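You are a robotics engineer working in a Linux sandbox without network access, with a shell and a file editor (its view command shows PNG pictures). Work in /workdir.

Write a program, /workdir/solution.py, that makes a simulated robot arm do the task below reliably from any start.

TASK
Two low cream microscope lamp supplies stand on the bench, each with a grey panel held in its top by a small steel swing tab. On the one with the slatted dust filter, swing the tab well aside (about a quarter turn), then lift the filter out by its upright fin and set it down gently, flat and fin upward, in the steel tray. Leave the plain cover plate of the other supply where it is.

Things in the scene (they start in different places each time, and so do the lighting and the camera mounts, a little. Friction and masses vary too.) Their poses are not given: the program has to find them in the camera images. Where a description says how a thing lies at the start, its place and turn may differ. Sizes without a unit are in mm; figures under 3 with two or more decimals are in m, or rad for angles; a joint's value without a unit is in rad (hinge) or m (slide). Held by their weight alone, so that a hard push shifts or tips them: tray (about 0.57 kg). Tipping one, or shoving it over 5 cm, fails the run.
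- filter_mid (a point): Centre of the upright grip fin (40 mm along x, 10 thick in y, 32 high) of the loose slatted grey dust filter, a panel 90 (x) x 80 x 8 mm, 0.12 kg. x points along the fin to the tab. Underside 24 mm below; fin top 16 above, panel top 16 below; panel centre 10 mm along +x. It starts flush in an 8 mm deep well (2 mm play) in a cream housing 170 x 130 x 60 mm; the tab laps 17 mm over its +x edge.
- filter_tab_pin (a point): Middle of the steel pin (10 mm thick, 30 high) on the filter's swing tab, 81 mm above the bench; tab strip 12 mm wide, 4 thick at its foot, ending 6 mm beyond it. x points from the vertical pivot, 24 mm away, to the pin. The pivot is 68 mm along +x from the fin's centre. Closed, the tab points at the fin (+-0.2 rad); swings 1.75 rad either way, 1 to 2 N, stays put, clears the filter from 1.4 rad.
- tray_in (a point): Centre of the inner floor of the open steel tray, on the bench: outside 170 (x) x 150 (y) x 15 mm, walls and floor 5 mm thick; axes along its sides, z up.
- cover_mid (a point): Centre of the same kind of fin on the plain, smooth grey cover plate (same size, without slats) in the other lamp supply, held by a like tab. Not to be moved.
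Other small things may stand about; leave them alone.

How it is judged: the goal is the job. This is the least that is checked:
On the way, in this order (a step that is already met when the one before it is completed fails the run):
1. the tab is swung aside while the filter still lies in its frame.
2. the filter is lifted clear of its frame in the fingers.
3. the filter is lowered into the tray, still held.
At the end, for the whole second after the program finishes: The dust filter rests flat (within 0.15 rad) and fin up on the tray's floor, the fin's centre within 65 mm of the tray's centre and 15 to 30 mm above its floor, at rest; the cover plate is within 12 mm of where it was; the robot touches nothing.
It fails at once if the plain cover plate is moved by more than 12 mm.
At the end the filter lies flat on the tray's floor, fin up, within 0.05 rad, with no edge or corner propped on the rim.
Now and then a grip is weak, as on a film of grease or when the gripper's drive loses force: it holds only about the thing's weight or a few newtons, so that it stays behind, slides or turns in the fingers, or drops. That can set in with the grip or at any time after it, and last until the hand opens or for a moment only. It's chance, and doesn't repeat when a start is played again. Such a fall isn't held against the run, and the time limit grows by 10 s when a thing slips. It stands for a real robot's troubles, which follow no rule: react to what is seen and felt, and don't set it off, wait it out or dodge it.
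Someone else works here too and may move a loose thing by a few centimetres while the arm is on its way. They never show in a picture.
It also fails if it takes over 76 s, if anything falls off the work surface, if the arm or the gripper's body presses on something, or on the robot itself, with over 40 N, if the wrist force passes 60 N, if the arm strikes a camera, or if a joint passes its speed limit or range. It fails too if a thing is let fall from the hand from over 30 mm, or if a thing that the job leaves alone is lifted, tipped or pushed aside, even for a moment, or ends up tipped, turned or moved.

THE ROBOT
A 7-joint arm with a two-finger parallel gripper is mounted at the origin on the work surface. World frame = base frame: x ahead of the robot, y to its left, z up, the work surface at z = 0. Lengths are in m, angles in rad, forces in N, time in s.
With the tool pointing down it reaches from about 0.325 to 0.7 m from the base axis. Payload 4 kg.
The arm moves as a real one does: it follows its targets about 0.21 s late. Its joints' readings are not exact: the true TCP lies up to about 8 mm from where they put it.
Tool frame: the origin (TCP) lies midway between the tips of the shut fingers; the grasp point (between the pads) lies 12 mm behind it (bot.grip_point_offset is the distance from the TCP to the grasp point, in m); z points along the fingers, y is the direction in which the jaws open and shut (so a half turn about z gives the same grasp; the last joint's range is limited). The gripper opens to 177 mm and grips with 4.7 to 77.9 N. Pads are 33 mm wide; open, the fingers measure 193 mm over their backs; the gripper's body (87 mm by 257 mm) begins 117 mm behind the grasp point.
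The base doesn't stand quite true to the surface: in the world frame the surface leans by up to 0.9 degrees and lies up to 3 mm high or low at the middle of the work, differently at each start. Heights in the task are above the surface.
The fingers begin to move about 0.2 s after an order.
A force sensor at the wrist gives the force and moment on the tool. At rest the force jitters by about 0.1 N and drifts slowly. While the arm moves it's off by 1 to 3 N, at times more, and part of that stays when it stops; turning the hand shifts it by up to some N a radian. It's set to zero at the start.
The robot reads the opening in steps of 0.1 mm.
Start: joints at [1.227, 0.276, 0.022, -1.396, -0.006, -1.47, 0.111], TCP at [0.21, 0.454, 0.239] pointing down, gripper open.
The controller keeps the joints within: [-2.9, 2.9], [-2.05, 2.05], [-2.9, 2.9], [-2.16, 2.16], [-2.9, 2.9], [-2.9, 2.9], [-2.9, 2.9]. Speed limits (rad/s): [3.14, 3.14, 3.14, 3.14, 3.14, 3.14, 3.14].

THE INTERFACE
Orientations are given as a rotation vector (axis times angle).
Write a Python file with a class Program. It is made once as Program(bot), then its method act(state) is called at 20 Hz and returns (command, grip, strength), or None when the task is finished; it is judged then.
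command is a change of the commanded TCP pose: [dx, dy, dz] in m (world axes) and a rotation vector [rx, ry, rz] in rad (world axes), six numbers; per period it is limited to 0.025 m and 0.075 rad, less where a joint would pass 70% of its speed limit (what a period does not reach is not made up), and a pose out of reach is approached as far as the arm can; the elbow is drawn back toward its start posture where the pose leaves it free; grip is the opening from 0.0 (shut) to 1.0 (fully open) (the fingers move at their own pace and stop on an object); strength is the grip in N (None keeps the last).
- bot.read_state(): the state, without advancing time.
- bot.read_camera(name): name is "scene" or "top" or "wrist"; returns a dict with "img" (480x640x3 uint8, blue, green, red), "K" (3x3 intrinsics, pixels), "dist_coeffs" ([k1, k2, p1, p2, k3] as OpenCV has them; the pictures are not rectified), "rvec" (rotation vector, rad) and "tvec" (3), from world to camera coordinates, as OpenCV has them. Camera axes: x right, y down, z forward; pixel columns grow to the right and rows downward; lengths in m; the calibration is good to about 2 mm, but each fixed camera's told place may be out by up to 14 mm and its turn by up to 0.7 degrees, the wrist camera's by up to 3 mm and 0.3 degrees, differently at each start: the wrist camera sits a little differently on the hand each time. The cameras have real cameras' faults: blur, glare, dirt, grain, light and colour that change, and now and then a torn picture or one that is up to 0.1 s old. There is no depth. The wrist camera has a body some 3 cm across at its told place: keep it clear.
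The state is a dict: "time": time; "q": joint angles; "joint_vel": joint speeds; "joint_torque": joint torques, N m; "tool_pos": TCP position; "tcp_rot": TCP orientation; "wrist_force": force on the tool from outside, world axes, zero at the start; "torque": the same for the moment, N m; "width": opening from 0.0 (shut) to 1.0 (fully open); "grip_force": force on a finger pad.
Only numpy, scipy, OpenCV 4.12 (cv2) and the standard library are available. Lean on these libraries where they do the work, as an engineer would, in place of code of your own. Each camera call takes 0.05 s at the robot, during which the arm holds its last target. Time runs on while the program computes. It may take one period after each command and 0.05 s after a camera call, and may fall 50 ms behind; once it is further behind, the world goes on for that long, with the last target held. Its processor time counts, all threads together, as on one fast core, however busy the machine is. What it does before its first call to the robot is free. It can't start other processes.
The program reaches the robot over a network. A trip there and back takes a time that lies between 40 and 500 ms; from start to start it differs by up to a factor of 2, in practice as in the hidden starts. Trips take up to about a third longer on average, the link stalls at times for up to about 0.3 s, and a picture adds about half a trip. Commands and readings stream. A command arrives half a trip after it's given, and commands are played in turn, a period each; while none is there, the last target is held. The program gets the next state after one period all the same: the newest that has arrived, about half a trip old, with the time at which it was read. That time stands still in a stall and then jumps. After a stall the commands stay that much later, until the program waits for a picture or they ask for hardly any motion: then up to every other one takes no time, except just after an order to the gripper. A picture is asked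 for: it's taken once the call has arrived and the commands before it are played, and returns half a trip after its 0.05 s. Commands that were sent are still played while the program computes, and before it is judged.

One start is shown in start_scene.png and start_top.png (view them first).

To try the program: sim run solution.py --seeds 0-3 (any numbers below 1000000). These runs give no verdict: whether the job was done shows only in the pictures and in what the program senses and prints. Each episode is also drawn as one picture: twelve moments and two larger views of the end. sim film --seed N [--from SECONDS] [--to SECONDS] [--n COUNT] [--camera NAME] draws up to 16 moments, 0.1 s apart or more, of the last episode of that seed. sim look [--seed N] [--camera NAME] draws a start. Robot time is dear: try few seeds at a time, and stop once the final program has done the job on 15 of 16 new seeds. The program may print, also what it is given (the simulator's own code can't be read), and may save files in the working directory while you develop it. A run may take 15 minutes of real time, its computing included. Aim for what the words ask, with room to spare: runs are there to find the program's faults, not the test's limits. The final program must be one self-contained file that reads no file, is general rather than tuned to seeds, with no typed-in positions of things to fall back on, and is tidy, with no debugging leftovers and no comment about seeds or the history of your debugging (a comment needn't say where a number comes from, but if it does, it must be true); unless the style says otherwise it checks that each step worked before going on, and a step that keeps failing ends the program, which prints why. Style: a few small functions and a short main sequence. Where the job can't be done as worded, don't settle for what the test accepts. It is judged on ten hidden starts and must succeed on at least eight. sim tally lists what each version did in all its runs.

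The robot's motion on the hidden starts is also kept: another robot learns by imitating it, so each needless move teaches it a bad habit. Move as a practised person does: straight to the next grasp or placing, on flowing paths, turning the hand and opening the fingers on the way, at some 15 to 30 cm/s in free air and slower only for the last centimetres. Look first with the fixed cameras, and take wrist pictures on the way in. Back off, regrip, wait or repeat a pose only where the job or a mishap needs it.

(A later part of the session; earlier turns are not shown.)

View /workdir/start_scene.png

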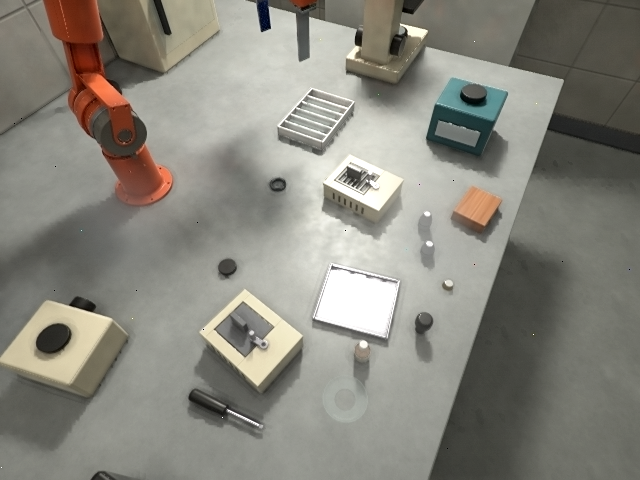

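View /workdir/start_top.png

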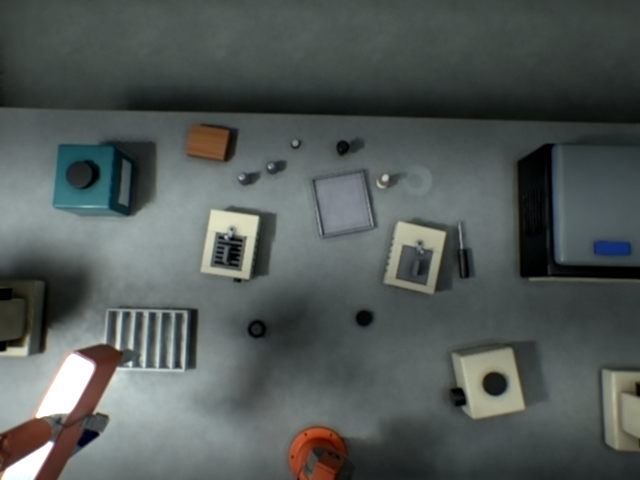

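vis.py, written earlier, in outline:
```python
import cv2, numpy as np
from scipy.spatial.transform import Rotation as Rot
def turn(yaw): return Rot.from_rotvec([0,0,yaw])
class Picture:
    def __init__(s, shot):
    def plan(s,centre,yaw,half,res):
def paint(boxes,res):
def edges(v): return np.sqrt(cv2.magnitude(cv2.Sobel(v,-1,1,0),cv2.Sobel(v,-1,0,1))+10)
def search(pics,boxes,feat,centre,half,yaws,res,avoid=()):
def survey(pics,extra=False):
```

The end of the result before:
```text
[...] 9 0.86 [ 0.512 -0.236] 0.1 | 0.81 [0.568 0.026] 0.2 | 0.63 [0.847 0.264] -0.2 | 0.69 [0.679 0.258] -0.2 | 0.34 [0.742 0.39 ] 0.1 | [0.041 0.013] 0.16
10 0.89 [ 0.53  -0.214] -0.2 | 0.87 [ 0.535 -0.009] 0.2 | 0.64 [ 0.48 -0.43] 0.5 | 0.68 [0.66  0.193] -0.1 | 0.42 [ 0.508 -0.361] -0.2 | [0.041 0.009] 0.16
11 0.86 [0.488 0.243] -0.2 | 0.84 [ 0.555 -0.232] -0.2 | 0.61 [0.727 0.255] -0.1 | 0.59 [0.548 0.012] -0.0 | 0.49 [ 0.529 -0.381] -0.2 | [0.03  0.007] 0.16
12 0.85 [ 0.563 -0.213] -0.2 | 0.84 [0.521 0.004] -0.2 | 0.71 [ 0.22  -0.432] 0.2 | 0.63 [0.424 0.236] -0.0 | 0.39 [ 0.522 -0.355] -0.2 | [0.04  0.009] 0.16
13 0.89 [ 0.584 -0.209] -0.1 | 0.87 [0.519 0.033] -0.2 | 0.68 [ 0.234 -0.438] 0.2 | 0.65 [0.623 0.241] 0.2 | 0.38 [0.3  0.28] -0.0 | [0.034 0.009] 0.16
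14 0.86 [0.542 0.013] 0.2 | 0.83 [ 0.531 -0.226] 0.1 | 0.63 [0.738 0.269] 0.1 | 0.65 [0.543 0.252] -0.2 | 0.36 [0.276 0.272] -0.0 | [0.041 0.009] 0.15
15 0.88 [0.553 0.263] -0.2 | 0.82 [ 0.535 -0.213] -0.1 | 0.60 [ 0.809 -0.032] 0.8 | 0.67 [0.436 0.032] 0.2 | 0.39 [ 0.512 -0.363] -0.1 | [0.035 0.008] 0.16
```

```bash
cd /workdir; sed '/^if __name__/,$d' vis.py > probe1.py; cat >> probe1.py <<'E'
import pickle,os
class Program:
    def __init__(s,bot):
        s.bot=bot;s.g=s.main();s.log=[];s.shots=[];s.open=.036
    def act(s,st):
        s.st=st
        r=next(s.g,None); s.log.append((st,s.p.copy())); return r
    def move(s,p,yaw,v=.25,wait=8):
        p0,r0=s.p.copy(),s.r; dr=(turn(yaw)*Rot.from_rotvec([np.pi,0,0])*r0.inv()).as_rotvec()
        n=int(max(np.linalg.norm(p-p0)/v,np.linalg.norm(dr)/.9,.5)*20)
        for u in list(np.arange(1,n+1)/n)+[1]*wait:
            u=u*u*(3-2*u);q=p0+u*(p-p0);r=Rot.from_rotvec(u*dr)*r0
            c=np.r_[q-s.p,(r*s.r.inv()).as_rotvec()];s.p,s.r=q,r
            yield c,s.open/.177,10
    def shot(s):
        s.shots.append((s.bot.read_camera('wrist'),s.bot.read_state()))
    def main(s):
        s.p=s.st['tool_pos'];s.r=Rot.from_rotvec(s.st['tcp_rot'])
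        pics=[Picture(s.bot.read_camera(n)) for n in('top','scene')]
        H,T=survey(pics);h=max(H,key=lambda h:slat(pics[0],h));T=T[0]
        P=lambda x,y,z:h[1]+turn(h[2]).apply([x,y,z])
        yield from s.move(P(.024,0,.07),h[2],wait=0);s.shot()
        yield from s.move(P(.024,0,.07),h[2]);s.shot()
        yield from s.move(P(-.015,0,.055),h[2]);s.shot()
        yield from s.move(T[1]+[0,0,.13],T[2]);s.shot()
        s.open=.01
        yield from s.move(T[1]+[0,0,.06],T[2]);s.shot()
        pickle.dump((s.log,s.shots,h,T),open('/workdir/d/p_%d.pkl'%(h[1][0]*1e3),'wb'))
E
sim run probe1.py --seeds 0-2; ls d
cat > v1.py <<'E'
import pickle,glob,cv2,numpy as np
np.set_printoptions(precision=1,suppress=True,linewidth=200)
L=[pickle.load(open(f,'rb')) for f in sorted(glob.glob('d/p_*'))]
cv2.imwrite('m.png',np.vstack([np.hstack([l[1][k][0]['img'] for k in (0,2,4)]) for l in L]))
for st,p in L[0][0][::3]: print(round(st['time'],2),p*1e3,(st['tool_pos']-p)*1e3,st['wrist_force'],round(st['width']*177,1),st['q'])
E
python3 v1.py
```

View /workdir/m.png

```text
seed 0: ran (12.1 s, 0.06 s of it while the program computed)
  peaks (forces smoothed over 0.04 s; joint_speed as a share of its limit): {'wrist_N': 1.48, 'joint_speed': 0.26}
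seed 1: ran (9.24 s, 0.06 s of it while the program computed)
  peaks (forces smoothed over 0.04 s; joint_speed as a share of its limit): {'wrist_N': 1.85, 'joint_speed': 0.29}
seed 2: ran (9.72 s, 0.06 s of it while the program computed)
  peaks (forces smoothed over 0.04 s; joint_speed as a share of its limit): {'wrist_N': 1.29, 'joint_speed': 0.26}; upsets: ['tray was moved 19 mm at 6.2 s']
seed 0 drawn, picture: /workdir/pics/film_19_0.png
seed 1 drawn, picture: /workdir/pics/film_19_1.png
seed 2 drawn, picture: /workdir/pics/film_19_2.png
3 run
p_509.pkl
p_528.pkl
p_544.pkl
s0.pkl
s1.pkl
s10.pkl
s11.pkl
s12.pkl
s13.pkl
s14.pkl
s15.pkl
s2.pkl
s3.pkl
s4.pkl
s5.pkl
s6.pkl
s7.pkl
s8.pkl
s9.pkl
0.0 [207.4 453.1 234.8] [-0.5  0.7  0.2] [0. 0. 0.] 177.0 [ 1.2  0.3  0.  -1.4 -0.  -1.5  0.1]
0.58 [214.5 443.6 232.5] [-7.6 10.1  2.4] [-0.1  0.4 -0.3] 177.0 [ 1.2  0.3  0.  -1.4 -0.  -1.5  0.1]
0.72 [229.  424.2 227.8] [-21.9  29.4   7.1] [-1.   0.6 -1. ] 177.0 [ 1.2  0.3  0.  -1.4 -0.  -1.5  0.1]
0.88 [249.7 396.6 221.2] [-35.3  50.6  13.5] [-0.5  0.8 -0.3] 155.4 [ 1.2  0.3  0.  -1.4 -0.  -1.5  0.1]
1.03 [275.4 362.3 212.9] [-47.4  67.6  19. ] [-1.1 -0.1  0.8] 124.1 [ 1.2  0.3 -0.  -1.4  0.  -1.4  0.1]
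1.18 [304.9 323.1 203.4] [-59.6  84.6  23.8] [-1.9  0.3 -1.5] 95.9 [ 1.2  0.2 -0.  -1.5  0.  -1.4  0.1]
1.33 [336.7 280.5 193.1] [-66.7  94.8  26.5] [0.1 0.2 0.5] 64.3 [ 1.1  0.2 -0.1 -1.5  0.  -1.4  0.1]
1.47 [369.9 236.3 182.5] [-75.1 106.7  29.4] [-0.4  1.  -1.4] 40.2 [ 1.1  0.2 -0.1 -1.6  0.  -1.4  0.1]
1.62 [403.  192.1 171.8] [-76.6 108.8  30. ] [-1.5  0.5 -1.5] 36.2 [ 1.   0.2 -0.2 -1.6  0.  -1.3  0. ]
1.77 [434.9 149.6 161.5] [-80.4 112.3  32.5] [-2.6  0.5 -0.4] 36.1 [ 0.9  0.2 -0.2 -1.6  0.  -1.3 -0. ]
1.93 [464.3 110.4 152.1] [-78.5 109.4  32. ] [-0.4 -0.1  0.6] 36.1 [ 0.8  0.2 -0.2 -1.6  0.1 -1.3 -0. ]
2.08 [490.   76.1 143.8] [-73.   97.5  27.6] [-0.8  0.7 -0.5] 36.1 [ 0.7  0.3 -0.3 -1.6  0.1 -1.3 -0.1]
2.23 [510.8  48.4 137.1] [-65.2  86.9  25.1] [-0.   0.5 -0.9] 36.1 [ 0.6  0.3 -0.3 -1.6  0.1 -1.3 -0.1]
2.38 [525.3  29.  132.4] [-52.3  69.1  21. ] [-2.2  0.1  0.5] 36.1 [ 0.5  0.3 -0.3 -1.6  0.1 -1.2 -0.1]
2.53 [532.4  19.6 130.2] [-34.8  42.7  15.4] [-3.  -0.2 -0.3] 36.1 [ 0.4  0.4 -0.3 -1.5  0.1 -1.2 -0.2]
2.91 [532.9  18.9 130. ] [-2.8  1.1  5.2] [-3.  -0.8 -0.6] 36.1 [ 0.3  0.5 -0.3 -1.5  0.1 -1.2 -0.2]
3.06 [532.9  18.9 130. ] [0.8 0.6 4.1] [-2.9 -0.5 -0.3] 36.1 [ 0.3  0.5 -0.3 -1.5  0.1 -1.2 -0.2]
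3.21 [532.9  18.9 130. ] [2.  0.7 3.6] [-2.8 -0.3 -0.7] 36.1 [ 0.3  0.5 -0.3 -1.5  0.1 -1.2 -0.2]
3.36 [532.9  18.9 130. ] [3.1 0.9 2.7] [-3.6 -0.1 -0.4] 36.1 [ 0.3  0.5 -0.2 -1.5  0.1 -1.2 -0.2]
3.52 [532.9  18.9 130. ] [4.2 1.  3. ] [-3.  -0.  -0.4] 36.1 [ 0.3  0.5 -0.2 -1.5  0.1 -1.2 -0.1]
3.66 [532.9  18.9 130. ] [3.6 0.8 3.3] [-3.  -0.1 -0.8] 36.1 [ 0.3  0.5 -0.2 -1.5  0.1 -1.2 -0.1]
4.03 [528.9  18.1 128.4] [6.9 1.  5.2] [-3.4 -0.  -0.6] 36.1 [ 0.3  0.4 -0.2 -1.5  0.1 -1.2 -0.1]
4.16 [513.8  15.  122.5] [22.   4.  11.1] [-3.1  0.1 -0.6] 36.1 [ 0.3  0.4 -0.2 -1.5  0.1 -1.2 -0.1]
4.32 [498.7  12.  116.6] [34.9  6.6 15.9] [-2.3 -0.2 -0.4] 36.1 [ 0.3  0.4 -0.2 -1.5  0.1 -1.2 -0.1]
4.47 [494.7  11.2 115. ] [28.8  5.2 13.3] [-2.8 -0.3 -0.2] 36.1 [ 0.3  0.4 -0.2 -1.5  0.1 -1.2 -0.1]
4.63 [494.7  11.2 115. ] [12.6  1.7  7.8] [-2.5 -0.4 -0.5] 36.1 [ 0.3  0.4 -0.2 -1.6  0.1 -1.2 -0.1]
4.78 [494.7  11.2 115. ] [5.5 1.  5. ] [-3.2 -0.4 -0.5] 36.1 [ 0.3  0.4 -0.2 -1.6  0.1 -1.2 -0.1]
5.12 [497.9  17.3 115.7] [-0.2 -5.6  2.9] [-2.9 -0.3 -0.1] 36.1 [ 0.2  0.4 -0.2 -1.6  0.1 -1.2 -0.1]
5.3 [512.6  45.6 118.9] [-15.  -34.2  -0.3] [-3.  -0.3 -0. ] 36.1 [ 0.2  0.4 -0.2 -1.6  0.1 -1.2 -0.1]
5.43 [535.4  89.4 123.8] [-36.5 -76.4  -4.8] [-3.9 -1.4 -1.4] 36.1 [ 0.2  0.4 -0.2 -1.6  0.1 -1.2 -0.1]
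5.59 [561.8 140.2 129.5] [ -50.6 -105.9   -6.9] [-3.5  0.4 -1. ] 36.1 [ 0.3  0.4 -0.1 -1.6  0.1 -1.2 -0. ]
5.73 [587.5 189.6 135. ] [ -57.6 -121.7   -8.4] [-3.5  1.1 -0.5] 36.1 [ 0.3  0.4 -0.1 -1.5  0.  -1.2  0. ]
5.89 [608.1 229.1 139.4] [ -54.  -116.2   -7.5] [-3.8 -0.5 -1.3] 36.1 [ 0.3  0.5 -0.1 -1.4  0.  -1.3  0.2]
6.03 [619.2 250.4 141.8] [-42.5 -94.8  -5. ] [-3.  -0.5  0. ] 36.1 [ 0.4  0.5 -0.1 -1.3  0.  -1.3  0.3]
6.18 [620. 252. 142.] [-19.8 -46.7  -0.1] [-3.8  1.8 -0. ] 36.1 [ 0.4  0.6 -0.  -1.1  0.  -1.4  0.4]
6.35 [620. 252. 142.] [ -2.8 -13.4   2.9] [-3.8  0.9 -0.8] 36.1 [ 0.4  0.7  0.  -1.  -0.  -1.4  0.5]
6.5 [620. 252. 142.] [ 1.9 -3.2  4. ] [-3.2 -0.1 -0.6] 36.1 [ 0.5  0.7  0.  -1.  -0.  -1.4  0.5]
6.85 [620.  252.  126.9] [ 1.5  0.5 18.9] [-3.6  0.3 -0.6] 36.1 [ 0.4  0.7  0.  -1.  -0.  -1.5  0.5]
7.02 [620.  252.   96.6] [ 2.3  0.3 48.8] [-4.1 -0.5 -0.3] 36.1 [ 0.4  0.7  0.  -1.  -0.  -1.5  0.5]
7.15 [620. 252.  74.] [ 4.   0.8 63. ] [-3.9  1.1  0.6] 25.1 [ 0.4  0.7  0.  -1.  -0.  -1.4  0.5]
7.31 [620. 252.  72.] [ 3.4  1.1 39.6] [-4.3 -0.7 -0.4] 10.7 [ 0.4  0.7  0.  -1.  -0.  -1.4  0.5]
7.46 [620. 252.  72.] [ 2.8  1.4 17.5] [-3.4 -0.  -0.4] 10.0 [ 0.4  0.7  0.  -1.1 -0.  -1.3  0.5]
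7.62 [620. 252.  72.] [3.1 0.1 7.2] [-3.9 -0.2 -1.1] 10.0 [ 0.4  0.7  0.  -1.1 -0.  -1.3  0.5]
```

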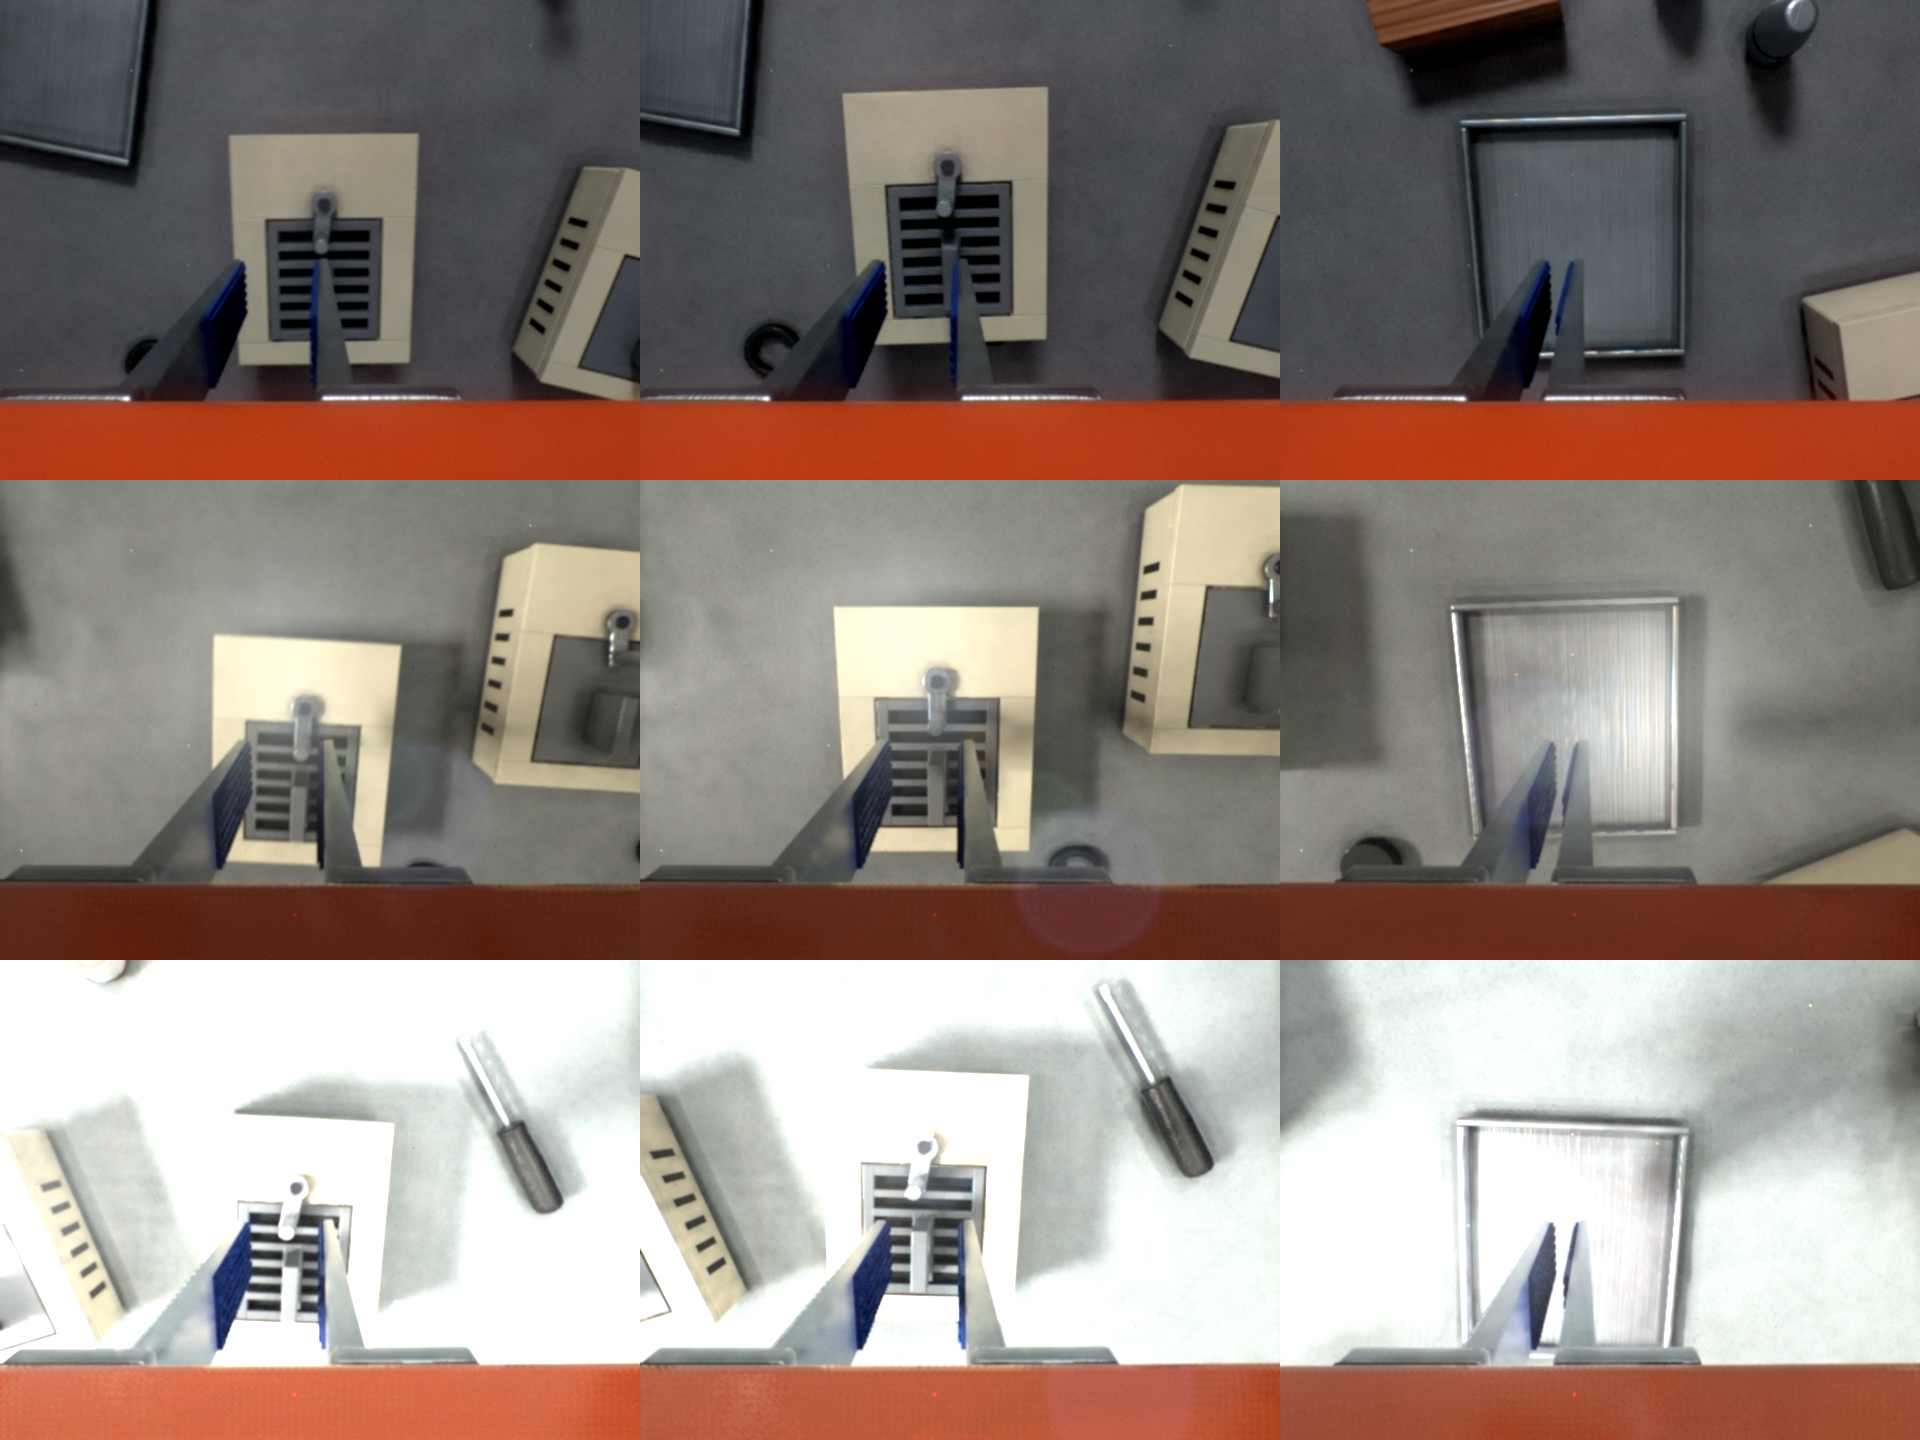

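```bash
cd /workdir; cat > v2.py <<'E'
import pickle,glob,cv2,numpy as np
from vis import *
from scipy.optimize import least_squares
from scipy.ndimage import map_coordinates
np.set_printoptions(precision=1,suppress=True,linewidth=200)
L=[pickle.load(open(f,'rb')) for f in sorted(glob.glob('d/p_*'))]
def outline(cx,lx,ly,sg):
    P=[];N=[]
    for s in(-1,1):
        for u in np.linspace(-.45,.45,25):
            P+=[[cx+s*lx/2,u*ly,0],[cx+u*lx,s*ly/2,0]];N+=[[s*sg,0,0],[0,s*sg,0]]
    return np.array(P),np.array(N)
def proj(p,X):
    u=X@p.P[:,:3].T+p.P[:,3];return u[...,:2]/u[...,2:]
rows=[]
for l in L:
    row=[]
    for k in range(5):
        c,st=l[1][k];Rc=Rot.from_rotvec(c['rvec']);pc=-Rc.inv().apply(c['tvec']);Rt=Rot.from_rotvec(st['tcp_rot'])
        print('cam in tool',Rt.inv().apply(pc-st['tool_pos'])*1e3,'tilt mrad',Rt.apply([0,0,1])[:2]*1e3,end=' ')
        if k>2: print();continue
        p=Picture(c);HO=[(0,.178,.138,.5),(0,.17,.13,1),(-.018,.094,.084,0)]
        m,c0,yaw=search([p],HO,lambda v:v,l[2][1],.14,l[2][2]+np.arange(-.2,.21,.04),.002)
        x=np.r_[c0,yaw,-.018,.094,.084]
        def W(x):
            P,N=[np.vstack(a) for a in zip(outline(0,.17,.13,-1),outline(*x[4:7],1))]
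            return turn(x[3]).apply(P)+x[:3],turn(x[3]).apply(N)
        for reach in(.006,.003,.002):
            P,N=W(x);a=proj(p,P);n=proj(p,P+N*.001)-a;n/=np.linalg.norm(n,axis=1)[:,None]
            t=np.arange(-reach*1400,reach*1400,.2);q=a[:,None]+t[:,None]*n[:,None]
            g=np.gradient(map_coordinates(p.grey,[q[...,1],q[...,0]],order=3),axis=1);hit=q[np.arange(len(q)),g.argmax(1)];ok=g.max(1)>.5
            r=least_squares(lambda x:((proj(p,W(x)[0])-hit)*n).sum(1)[ok],x,loss='cauchy',f_scale=.5,x_scale=.001);x=r.x
        print(round(m,2),x*1e3,(abs(r.fun)<.7).sum())
        if k:
          v,_=p.plan(x[:3]+turn(x[3]).apply([x[4],0,0]),x[3],.08,.0002);v=cv2.normalize(v,None,0,255,cv2.NORM_MINMAX)[150:650];row.append(v)
    rows.append(np.hstack(row))
    log=l[0]
    for i in range(12,len(log)):
        if np.allclose(log[i][1],log[i-8][1]) and i%2: print('   ',round(log[i][0]['time'],2),(log[i][0]['tool_pos']-log[i][1])*1e3)
cv2.imwrite('m.png',np.vstack(rows))
E
python3 v2.py
```

View /workdir/m.png

```text
cam in tool [  72.3   12.3 -225.3] tilt mrad [ 4.1 -0.1] 0.81 [522.7   4.7  61.6 228.1 -19.5  93.9  83.4] 161
cam in tool [  75.6   19.5 -223.8] tilt mrad [7.9 1.3] 0.73 [522.8   4.5  61.  229.  -19.5  93.8  83.5] 151
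cam in tool [  75.8   19.4 -223.9] tilt mrad [7.7 1.3] 0.75 [522.6   4.2  60.2 228.5 -19.5  93.9  83.7] 167
cam in tool [  75.8   20.7 -224.1] tilt mrad [ 7.1 -0.6] 
cam in tool [  75.6   19.8 -224.6] tilt mrad [ 8.  -0.4] 
    3.21 [2.  0.7 3.6]
    3.31 [2.7 0.8 3. ]
    3.42 [3.6 1.  2.5]
    3.52 [4.2 1.  3. ]
    3.62 [3.7 0.9 3.2]
    3.71 [3.4 0.7 3.4]
    4.83 [4.7 1.2 4.6]
cam in tool [  65.6   12.7 -226.6] tilt mrad [ 4.9 -4.5] 0.64 [ 515.7  236.5   60.5 -205.5  -20.9   94.4   83.3] 134
cam in tool [  75.5   19.5 -223.7] tilt mrad [ 1.7 -3.6] 0.64 [ 515.1  236.9   59.2 -203.8  -20.3   94.4   83.9] 126
cam in tool [  75.7   19.6 -223.9] tilt mrad [ 1.5 -3.8] 0.68 [ 514.9  236.6   59.8 -204.1  -19.8   93.8   83.7] 157
cam in tool [  74.6   20.7 -224.2] tilt mrad [ 1.9 -2.6] 
cam in tool [  75.6   19.6 -224.6] tilt mrad [ 2.6 -2.5] 
    2.74 [ 2.  -0.5  2.1]
    2.84 [2.  0.7 1.4]
    2.95 [ 2.9 -0.3  1.1]
    3.05 [ 2.7 -1.2  1.4]
    3.14 [ 2.5 -1.8  1.7]
    6.88 [0.5 1.6 3.3]
    8.1 [ 3.  -2.8  6.4]
cam in tool [  69.1   13.3 -225.9] tilt mrad [ 3.5 -3.5] 0.61 [ 548.2 -201.7   72.7 -228.5  -17.1   89.    78.9] 68
cam in tool [  75.6   19.7 -223.7] tilt mrad [ 2.  -3.4] 0.68 [ 548.2 -207.8   78.8 -217.4  -15.3   87.4   77. ] 88
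cam in tool [  75.9   19.5 -224. ] tilt mrad [ 1.8 -3.3] 0.66 [ 543.2 -217.    62.  -236.4  -19.6   92.7   82.5] 112
cam in tool [  75.4   19.9 -224. ] tilt mrad [ 2.7 -3.3] 
cam in tool [  75.6   19.5 -224.3] tilt mrad [ 2.7 -3.3] 
    4.42 [ 2.8 -0.4  2.3]
    4.52 [3.3 0.4 1.5]
    4.62 [ 3.3 -0.8  0.9]
    4.72 [ 2.9 -1.3  1.1]
    4.83 [ 2.5 -1.7  1.5]
    4.92 [ 2.4 -1.9  1.9]
    6.17 [ 5.1 -2.6  4.3]
    9.1 [ 1.7 -4.9  3.3]
    10.32 [ 2.6 -1.2 10.8]
[ WARN:0@1.015] global loadsave.cpp:1063 imwrite_ Unsupported depth image for selected encoder is fallbacked to CV_8U.
```

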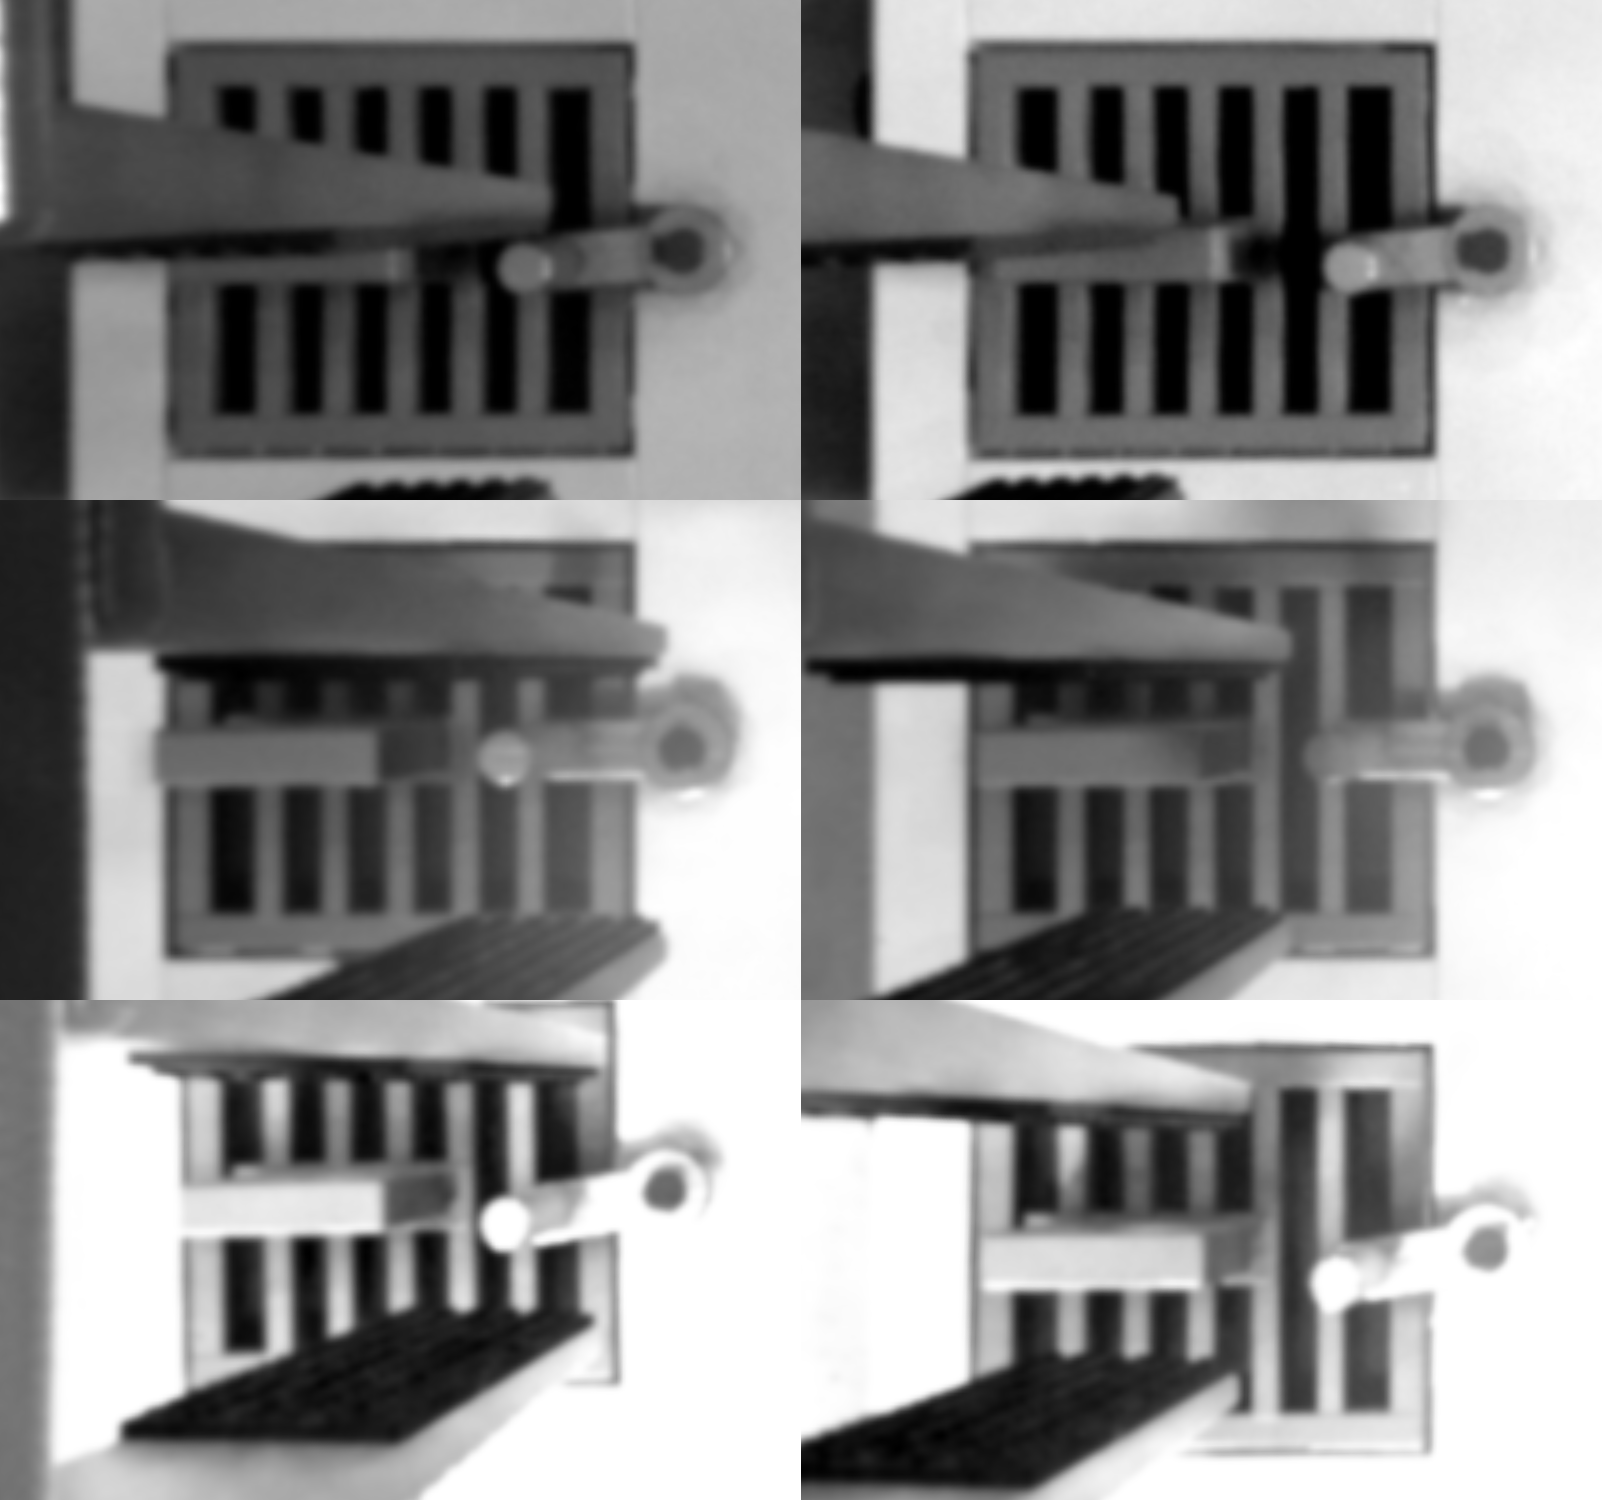

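```bash
cd /workdir; cat > solution.py <<'E'
"""Swing the tab off the slatted dust filter, lift the filter out and lay it in the tray.

A pose is six numbers: position and rotation vector. The hand's pose is the TCP's with z turned
upward. A housing's, the filter's and the tray's poses are those of the middle of their top.
"""
from collections import namedtuple

import cv2
import numpy as np
from scipy.ndimage import uniform_filter1d
from scipy.optimize import least_squares
from scipy.spatial.transform import Rotation

cv2.setNumThreads(1)

PERIOD = 0.05
FULL_OPENING = 0.177
TOOL_DOWN = Rotation.from_rotvec([np.pi, 0, 0])
FAST, MEDIUM, SLOW, CREEP = 0.28, 0.16, 0.06, 0.015     # m/s
TURN_RATE = 1.25                                        # rad/s
WIDE, AJAR = 0.10, 0.036        # openings: out of the camera's way, around the pin or the fin
PIN_GRIP, FIN_GRIP = 8, 20      # N
TRIES = 4

HOUSING_TOP, TRAY_TOP, TRAY_DEPTH, PANEL_THICKNESS = 0.060, 0.015, 0.010, 0.008
WELL_X = -0.020                 # the panel's middle from the housing's
PIVOT_X, TAB_LENGTH, SWING = 0.058, 0.024, 1.62
PIN_HOLD = (0.002 - TAB_LENGTH, 0, 0.017)       # TCP from the pivot, a little away from the fin
FIN_HOLD = (-0.004, 0, 0.008)                   # TCP from the filter, near its centre of mass
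CARRY_HEIGHT = 0.132            # TCP height at which the filter passes over fins and pins


class Failure(Exception):
    """A step that cannot be made to work."""


# ---------------------------------------------------------------- poses

def rot(pose):
    return Rotation.from_rotvec(pose[3:])


def shifted(pose, offset=(0, 0, 0), turn=(0, 0, 0)):
    """The pose moved and turned along its own axes."""
    turned = rot(pose) * Rotation.from_rotvec(turn)
    return np.r_[pose[:3] + rot(pose).apply(offset), turned.as_rotvec()]


def raised(pose, height):
    return pose + [0, 0, height, 0, 0, 0]


def level(pose, z):
    """The pose set upright at height z."""
    return np.array([pose[0], pose[1], z, 0, 0, pose[5]])


def tilt(pose):
    return np.arccos(min(1, rot(pose).as_matrix()[2, 2]))


# ---------------------------------------------------------------- vision

def brightness(view):
    return view


def edges(view):
    return np.sqrt(cv2.magnitude(cv2.Sobel(view, -1, 1, 0), cv2.Sobel(view, -1, 0, 1)) + 10)


def slots(view):
    return cv2.morphologyEx(np.sqrt(view + 5), cv2.MORPH_BLACKHAT, np.ones((1, 15)))


Model = namedtuple("Model", "template pixel feature least_score")


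def model(boxes, pixel, feature, least_score):
    """A thing's look from above, painted as boxes (centre x, centre y, length, width, value) in mm."""
    nx, ny = (int(side / 2 / pixel) for side in boxes[0][2:4])
    y, x = np.mgrid[-ny:ny + 1, -nx:nx + 1] * pixel
    template = np.full(x.shape, boxes[0][4], np.float32)
    for cx, cy, length, width, value in boxes[1:]:
        inside = np.minimum(length / 2 - abs(x - cx), width / 2 - abs(y - cy))
        template += (value - template) * np.clip(inside / pixel + 0.5, 0, 1)
    return Model(cv2.GaussianBlur(template, (0, 0), 0.7), pixel / 1000, feature, least_score)


HOUSING = model([(0, 0, 178, 138, 0.5), (0, 0, 170, 130, 1), (-20, 0, 94, 84, 0), (34, 0, 26, 16, 0.3)],
                4, brightness, 0.6)
TRAY_AFAR = model([(0, 0, 200, 180, 0), (0, 0, 176, 156, 1), (0, 0, 152, 132, 0)], 4, edges, 0.45)
TRAY = model([(0, 0, 196, 176, 0), (0, 0, 173, 153, 1), (0, 0, 155, 135, 0)], 2, edges, 0.35)
FILTER = model([(0, 0, 84, 74, 0)]
               + [(x, 0, 7, 64, 1) for x in (-19.5, -6.5, 6.5, 19.5)]
               + [(x, 0, 8, 64, 1) for x in (-33, 33)] + [(0, 0, 90, 16, 0.42)], 1, slots, 0.45)


class Picture:
    """A rectified grey picture, with a mask of what the hand does not hide."""

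    def __init__(self, shot):
        K = np.array(shot["K"], float)
        grey = cv2.cvtColor(shot["img"], cv2.COLOR_BGR2GRAY).astype(np.float32)
        self.grey = cv2.GaussianBlur(cv2.undistort(grey, K, np.array(shot["dist_coeffs"])), (0, 0), 0.7)
        self.projection = K @ np.c_[Rotation.from_rotvec(shot["rvec"]).as_matrix(), shot["tvec"]]
        self.visible = np.ones_like(grey)

    def hide(self, pose, xs, ys, zs):
        """Mask the box with these bounds along the pose's axes."""
        corners = pose[:3] + rot(pose).apply([(x, y, z) for x in xs for y in ys for z in zs])
        pixels = cv2.perspectiveTransform(corners[None], self.projection)
        cv2.fillConvexPoly(self.visible, cv2.convexHull(pixels.astype(np.int32)), 0)

    def plan(self, pose, thing, margin=0):
        """The thing's feature in the pose's xy plane, over its template and a margin in pixels."""
        size = np.array(thing.template.shape[::-1]) + 2 * margin
        axes = rot(pose).as_matrix()[:, :2] * thing.pixel
        warp = self.projection @ np.vstack([np.c_[axes, pose[:3] - axes @ (size // 2)], [0, 0, 1]])
        flags = cv2.INTER_LINEAR | cv2.WARP_INVERSE_MAP
        seen = cv2.warpPerspective(self.visible, warp, size, flags=flags)
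        view = cv2.warpPerspective(self.grey, warp, size, flags=flags, borderMode=cv2.BORDER_REPLICATE)
        view = thing.feature(view)
        return seen * (view - (seen * view).sum() / (seen.sum() + 1))


def search(pictures, thing, planes, reach, avoid=()):
    """Best (score, pose) of a thing slid up to `reach` in each plane; further pictures confirm the first."""
    margin, found = int(reach / thing.pixel), []
    slack = np.ones((2 * int(0.025 / thing.pixel) + 1,) * 2)
    for plane in planes:
        maps = [cv2.matchTemplate(picture.plan(plane, thing, margin), thing.template, cv2.TM_CCOEFF_NORMED)
                for picture in pictures]
        scores = np.mean(maps[:1] + [cv2.dilate(other, slack) for other in maps[1:]], axis=0)
        for taken in avoid:
            spot = rot(plane).inv().apply(taken[:3] - plane[:3])[:2] / thing.pixel + margin
            cv2.circle(scores, spot.astype(int).tolist(), int(0.11 / thing.pixel), -1, -1)
        _, score, _, spot = cv2.minMaxLoc(scores)
        found.append((score, shifted(plane, np.r_[np.subtract(spot, margin), 0] * thing.pixel)))
    return max(found, key=lambda hit: hit[0])


def turns(pose, span, step):
    return [shifted(pose, turn=(0, 0, yaw)) for yaw in np.arange(-span, span + step / 2, step)]


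def refine(picture, thing, pose, freedoms):
    """(score, pose) fitted to the picture by changing the listed ones of the pose's six numbers."""
    steps = np.diag([0.0004, 0.0004, 0.002, 0.03, 0.03, 0.01])[freedoms]
    wanted = cv2.normalize(thing.template - thing.template.mean(), None)

    def misfit(x):
        return (cv2.normalize(picture.plan(pose + x @ steps, thing), None) - wanted).ravel().astype(float)

    def slopes(x):
        return np.transpose([misfit(x + half) - misfit(x - half) for half in np.eye(len(x)) / 2])

    fit = least_squares(misfit, np.zeros(len(steps)), slopes, method="lm", ftol=1e-4, max_nfev=12)
    return 1 - fit.cost, pose + fit.x @ steps
E
cat > v3.py <<'E'
import pickle,glob,time
from solution import *
np.set_printoptions(precision=1,suppress=True,linewidth=200)
for f in sorted(glob.glob('d/p_*')):
    log,shots,h,T=pickle.load(open(f,'rb'))
    for k,(c,st) in enumerate(shots):
        t=time.process_time();p=Picture(c);w=st['width']*.177/2
        hand=np.r_[st['tool_pos'],(Rotation.from_rotvec(st['tcp_rot'])*TOOL_DOWN).as_rotvec()]
        for s in(-1,1):p.hide(hand,(-.02,.02),(s*(w-.003),s*(w+.012)),(0,.14))
        p.visible[380:]=0
        if k<3:
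            g=shifted(np.r_[h[1],0,0,h[2]],(-.02,0,0))
            s,x=search([p],FILTER,turns(g,.14,.07),.04);s2,x2=refine(p,FILTER,x,[0,1,2,5]);t=time.process_time()-t;s3,x3=refine(p,FILTER,x2,[0,1,2,3,4,5])
            print(f'{s:.2f} {s2:.2f} {s3:.2f}',x2*1e3,x3*1e3,round(t,3))
        else:
            s,x=search([p],TRAY,turns(np.r_[T[1],0,0,T[2]],.3,.05),.07);s2,x2=refine(p,TRAY,x,[0,1,2,5]);print(f'  tray {s:.2f} {s2:.2f}',x*1e3,x2*1e3,round(time.process_time()-t,3))
E
OMP_NUM_THREADS=1 python3 v3.py
```

```text
0.64 0.74 0.75 [505.2   0.8  64.7   0.    0.  222.7] [506.6   0.9  68.8  59.4 -60.  213.6] 0.022
0.63 0.76 0.77 [505.7   0.1  64.3   0.    0.  227.2] [506.8   0.2  67.2  25.6 -47.5 224.5] 0.02
0.77 0.86 0.87 [504.7  -0.2  62.6   0.    0.  229.7] [505.6  -0.1  66.4   1.2 -67.2 231.6] 0.018
  tray 0.58 0.61 [630. 244.  12.   0.   0.  -0.] [629.8 244.1   9.3   0.    0.    0.4] 0.049
  tray 0.59 0.62 [630. 244.  12.   0.   0.  -0.] [630.2 244.9  10.7   0.    0.    5.4] 0.048
0.53 0.52 0.54 [ 495.6  240.8   62.2    0.     0.  -209.1] [ 488.4  242.8   41.6  203.6  212.1 -249.6] 0.028
0.51 0.60 0.60 [ 504.9  278.8   63.1    0.     0.  -217.9] [ 505.   278.8   63.6   19.5   -8.6 -221.5] 0.027
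0.57 0.61 0.61 [ 496.7  239.2   64.5    0.     0.  -203.2] [ 497.2  238.9   66.3    0.2  -23.3 -203.7] 0.027
  tray 0.61 0.66 [ 445.2 -250.1   12.     0.     0.  -200. ] [ 444.3 -249.7   10.     0.     0.  -188.8] 0.05
  tray 0.62 0.66 [ 441.4 -248.9   12.     0.     0.  -150. ] [ 441.7 -249.4   10.6    0.     0.  -158.8] 0.05
0.55 0.53 0.55 [ 523.8 -211.3   61.1    0.     0.  -215.6] [ 520.7 -209.7   51.9 -117.9  141.2 -178.4] 0.024
0.52 0.50 0.53 [ 524.3 -211.2   61.6    0.     0.  -209.2] [ 521.  -209.    52.6 -135.8  130.6 -173.8] 0.021
0.55 0.59 0.59 [ 524.5 -212.6   63.5    0.     0.  -233.6] [ 524.6 -212.7   64.    21.2  -17.2 -238.5] 0.028
  tray 0.57 0.60 [ 534.7  342.6   12.     0.     0.  -250. ] [ 535.   342.5   12.5    0.     0.  -245.7] 0.04
  tray 0.53 0.58 [ 534.7  342.6   12.     0.     0.  -250. ] [ 535.3  342.    11.3    0.     0.  -242. ] 0.05
```

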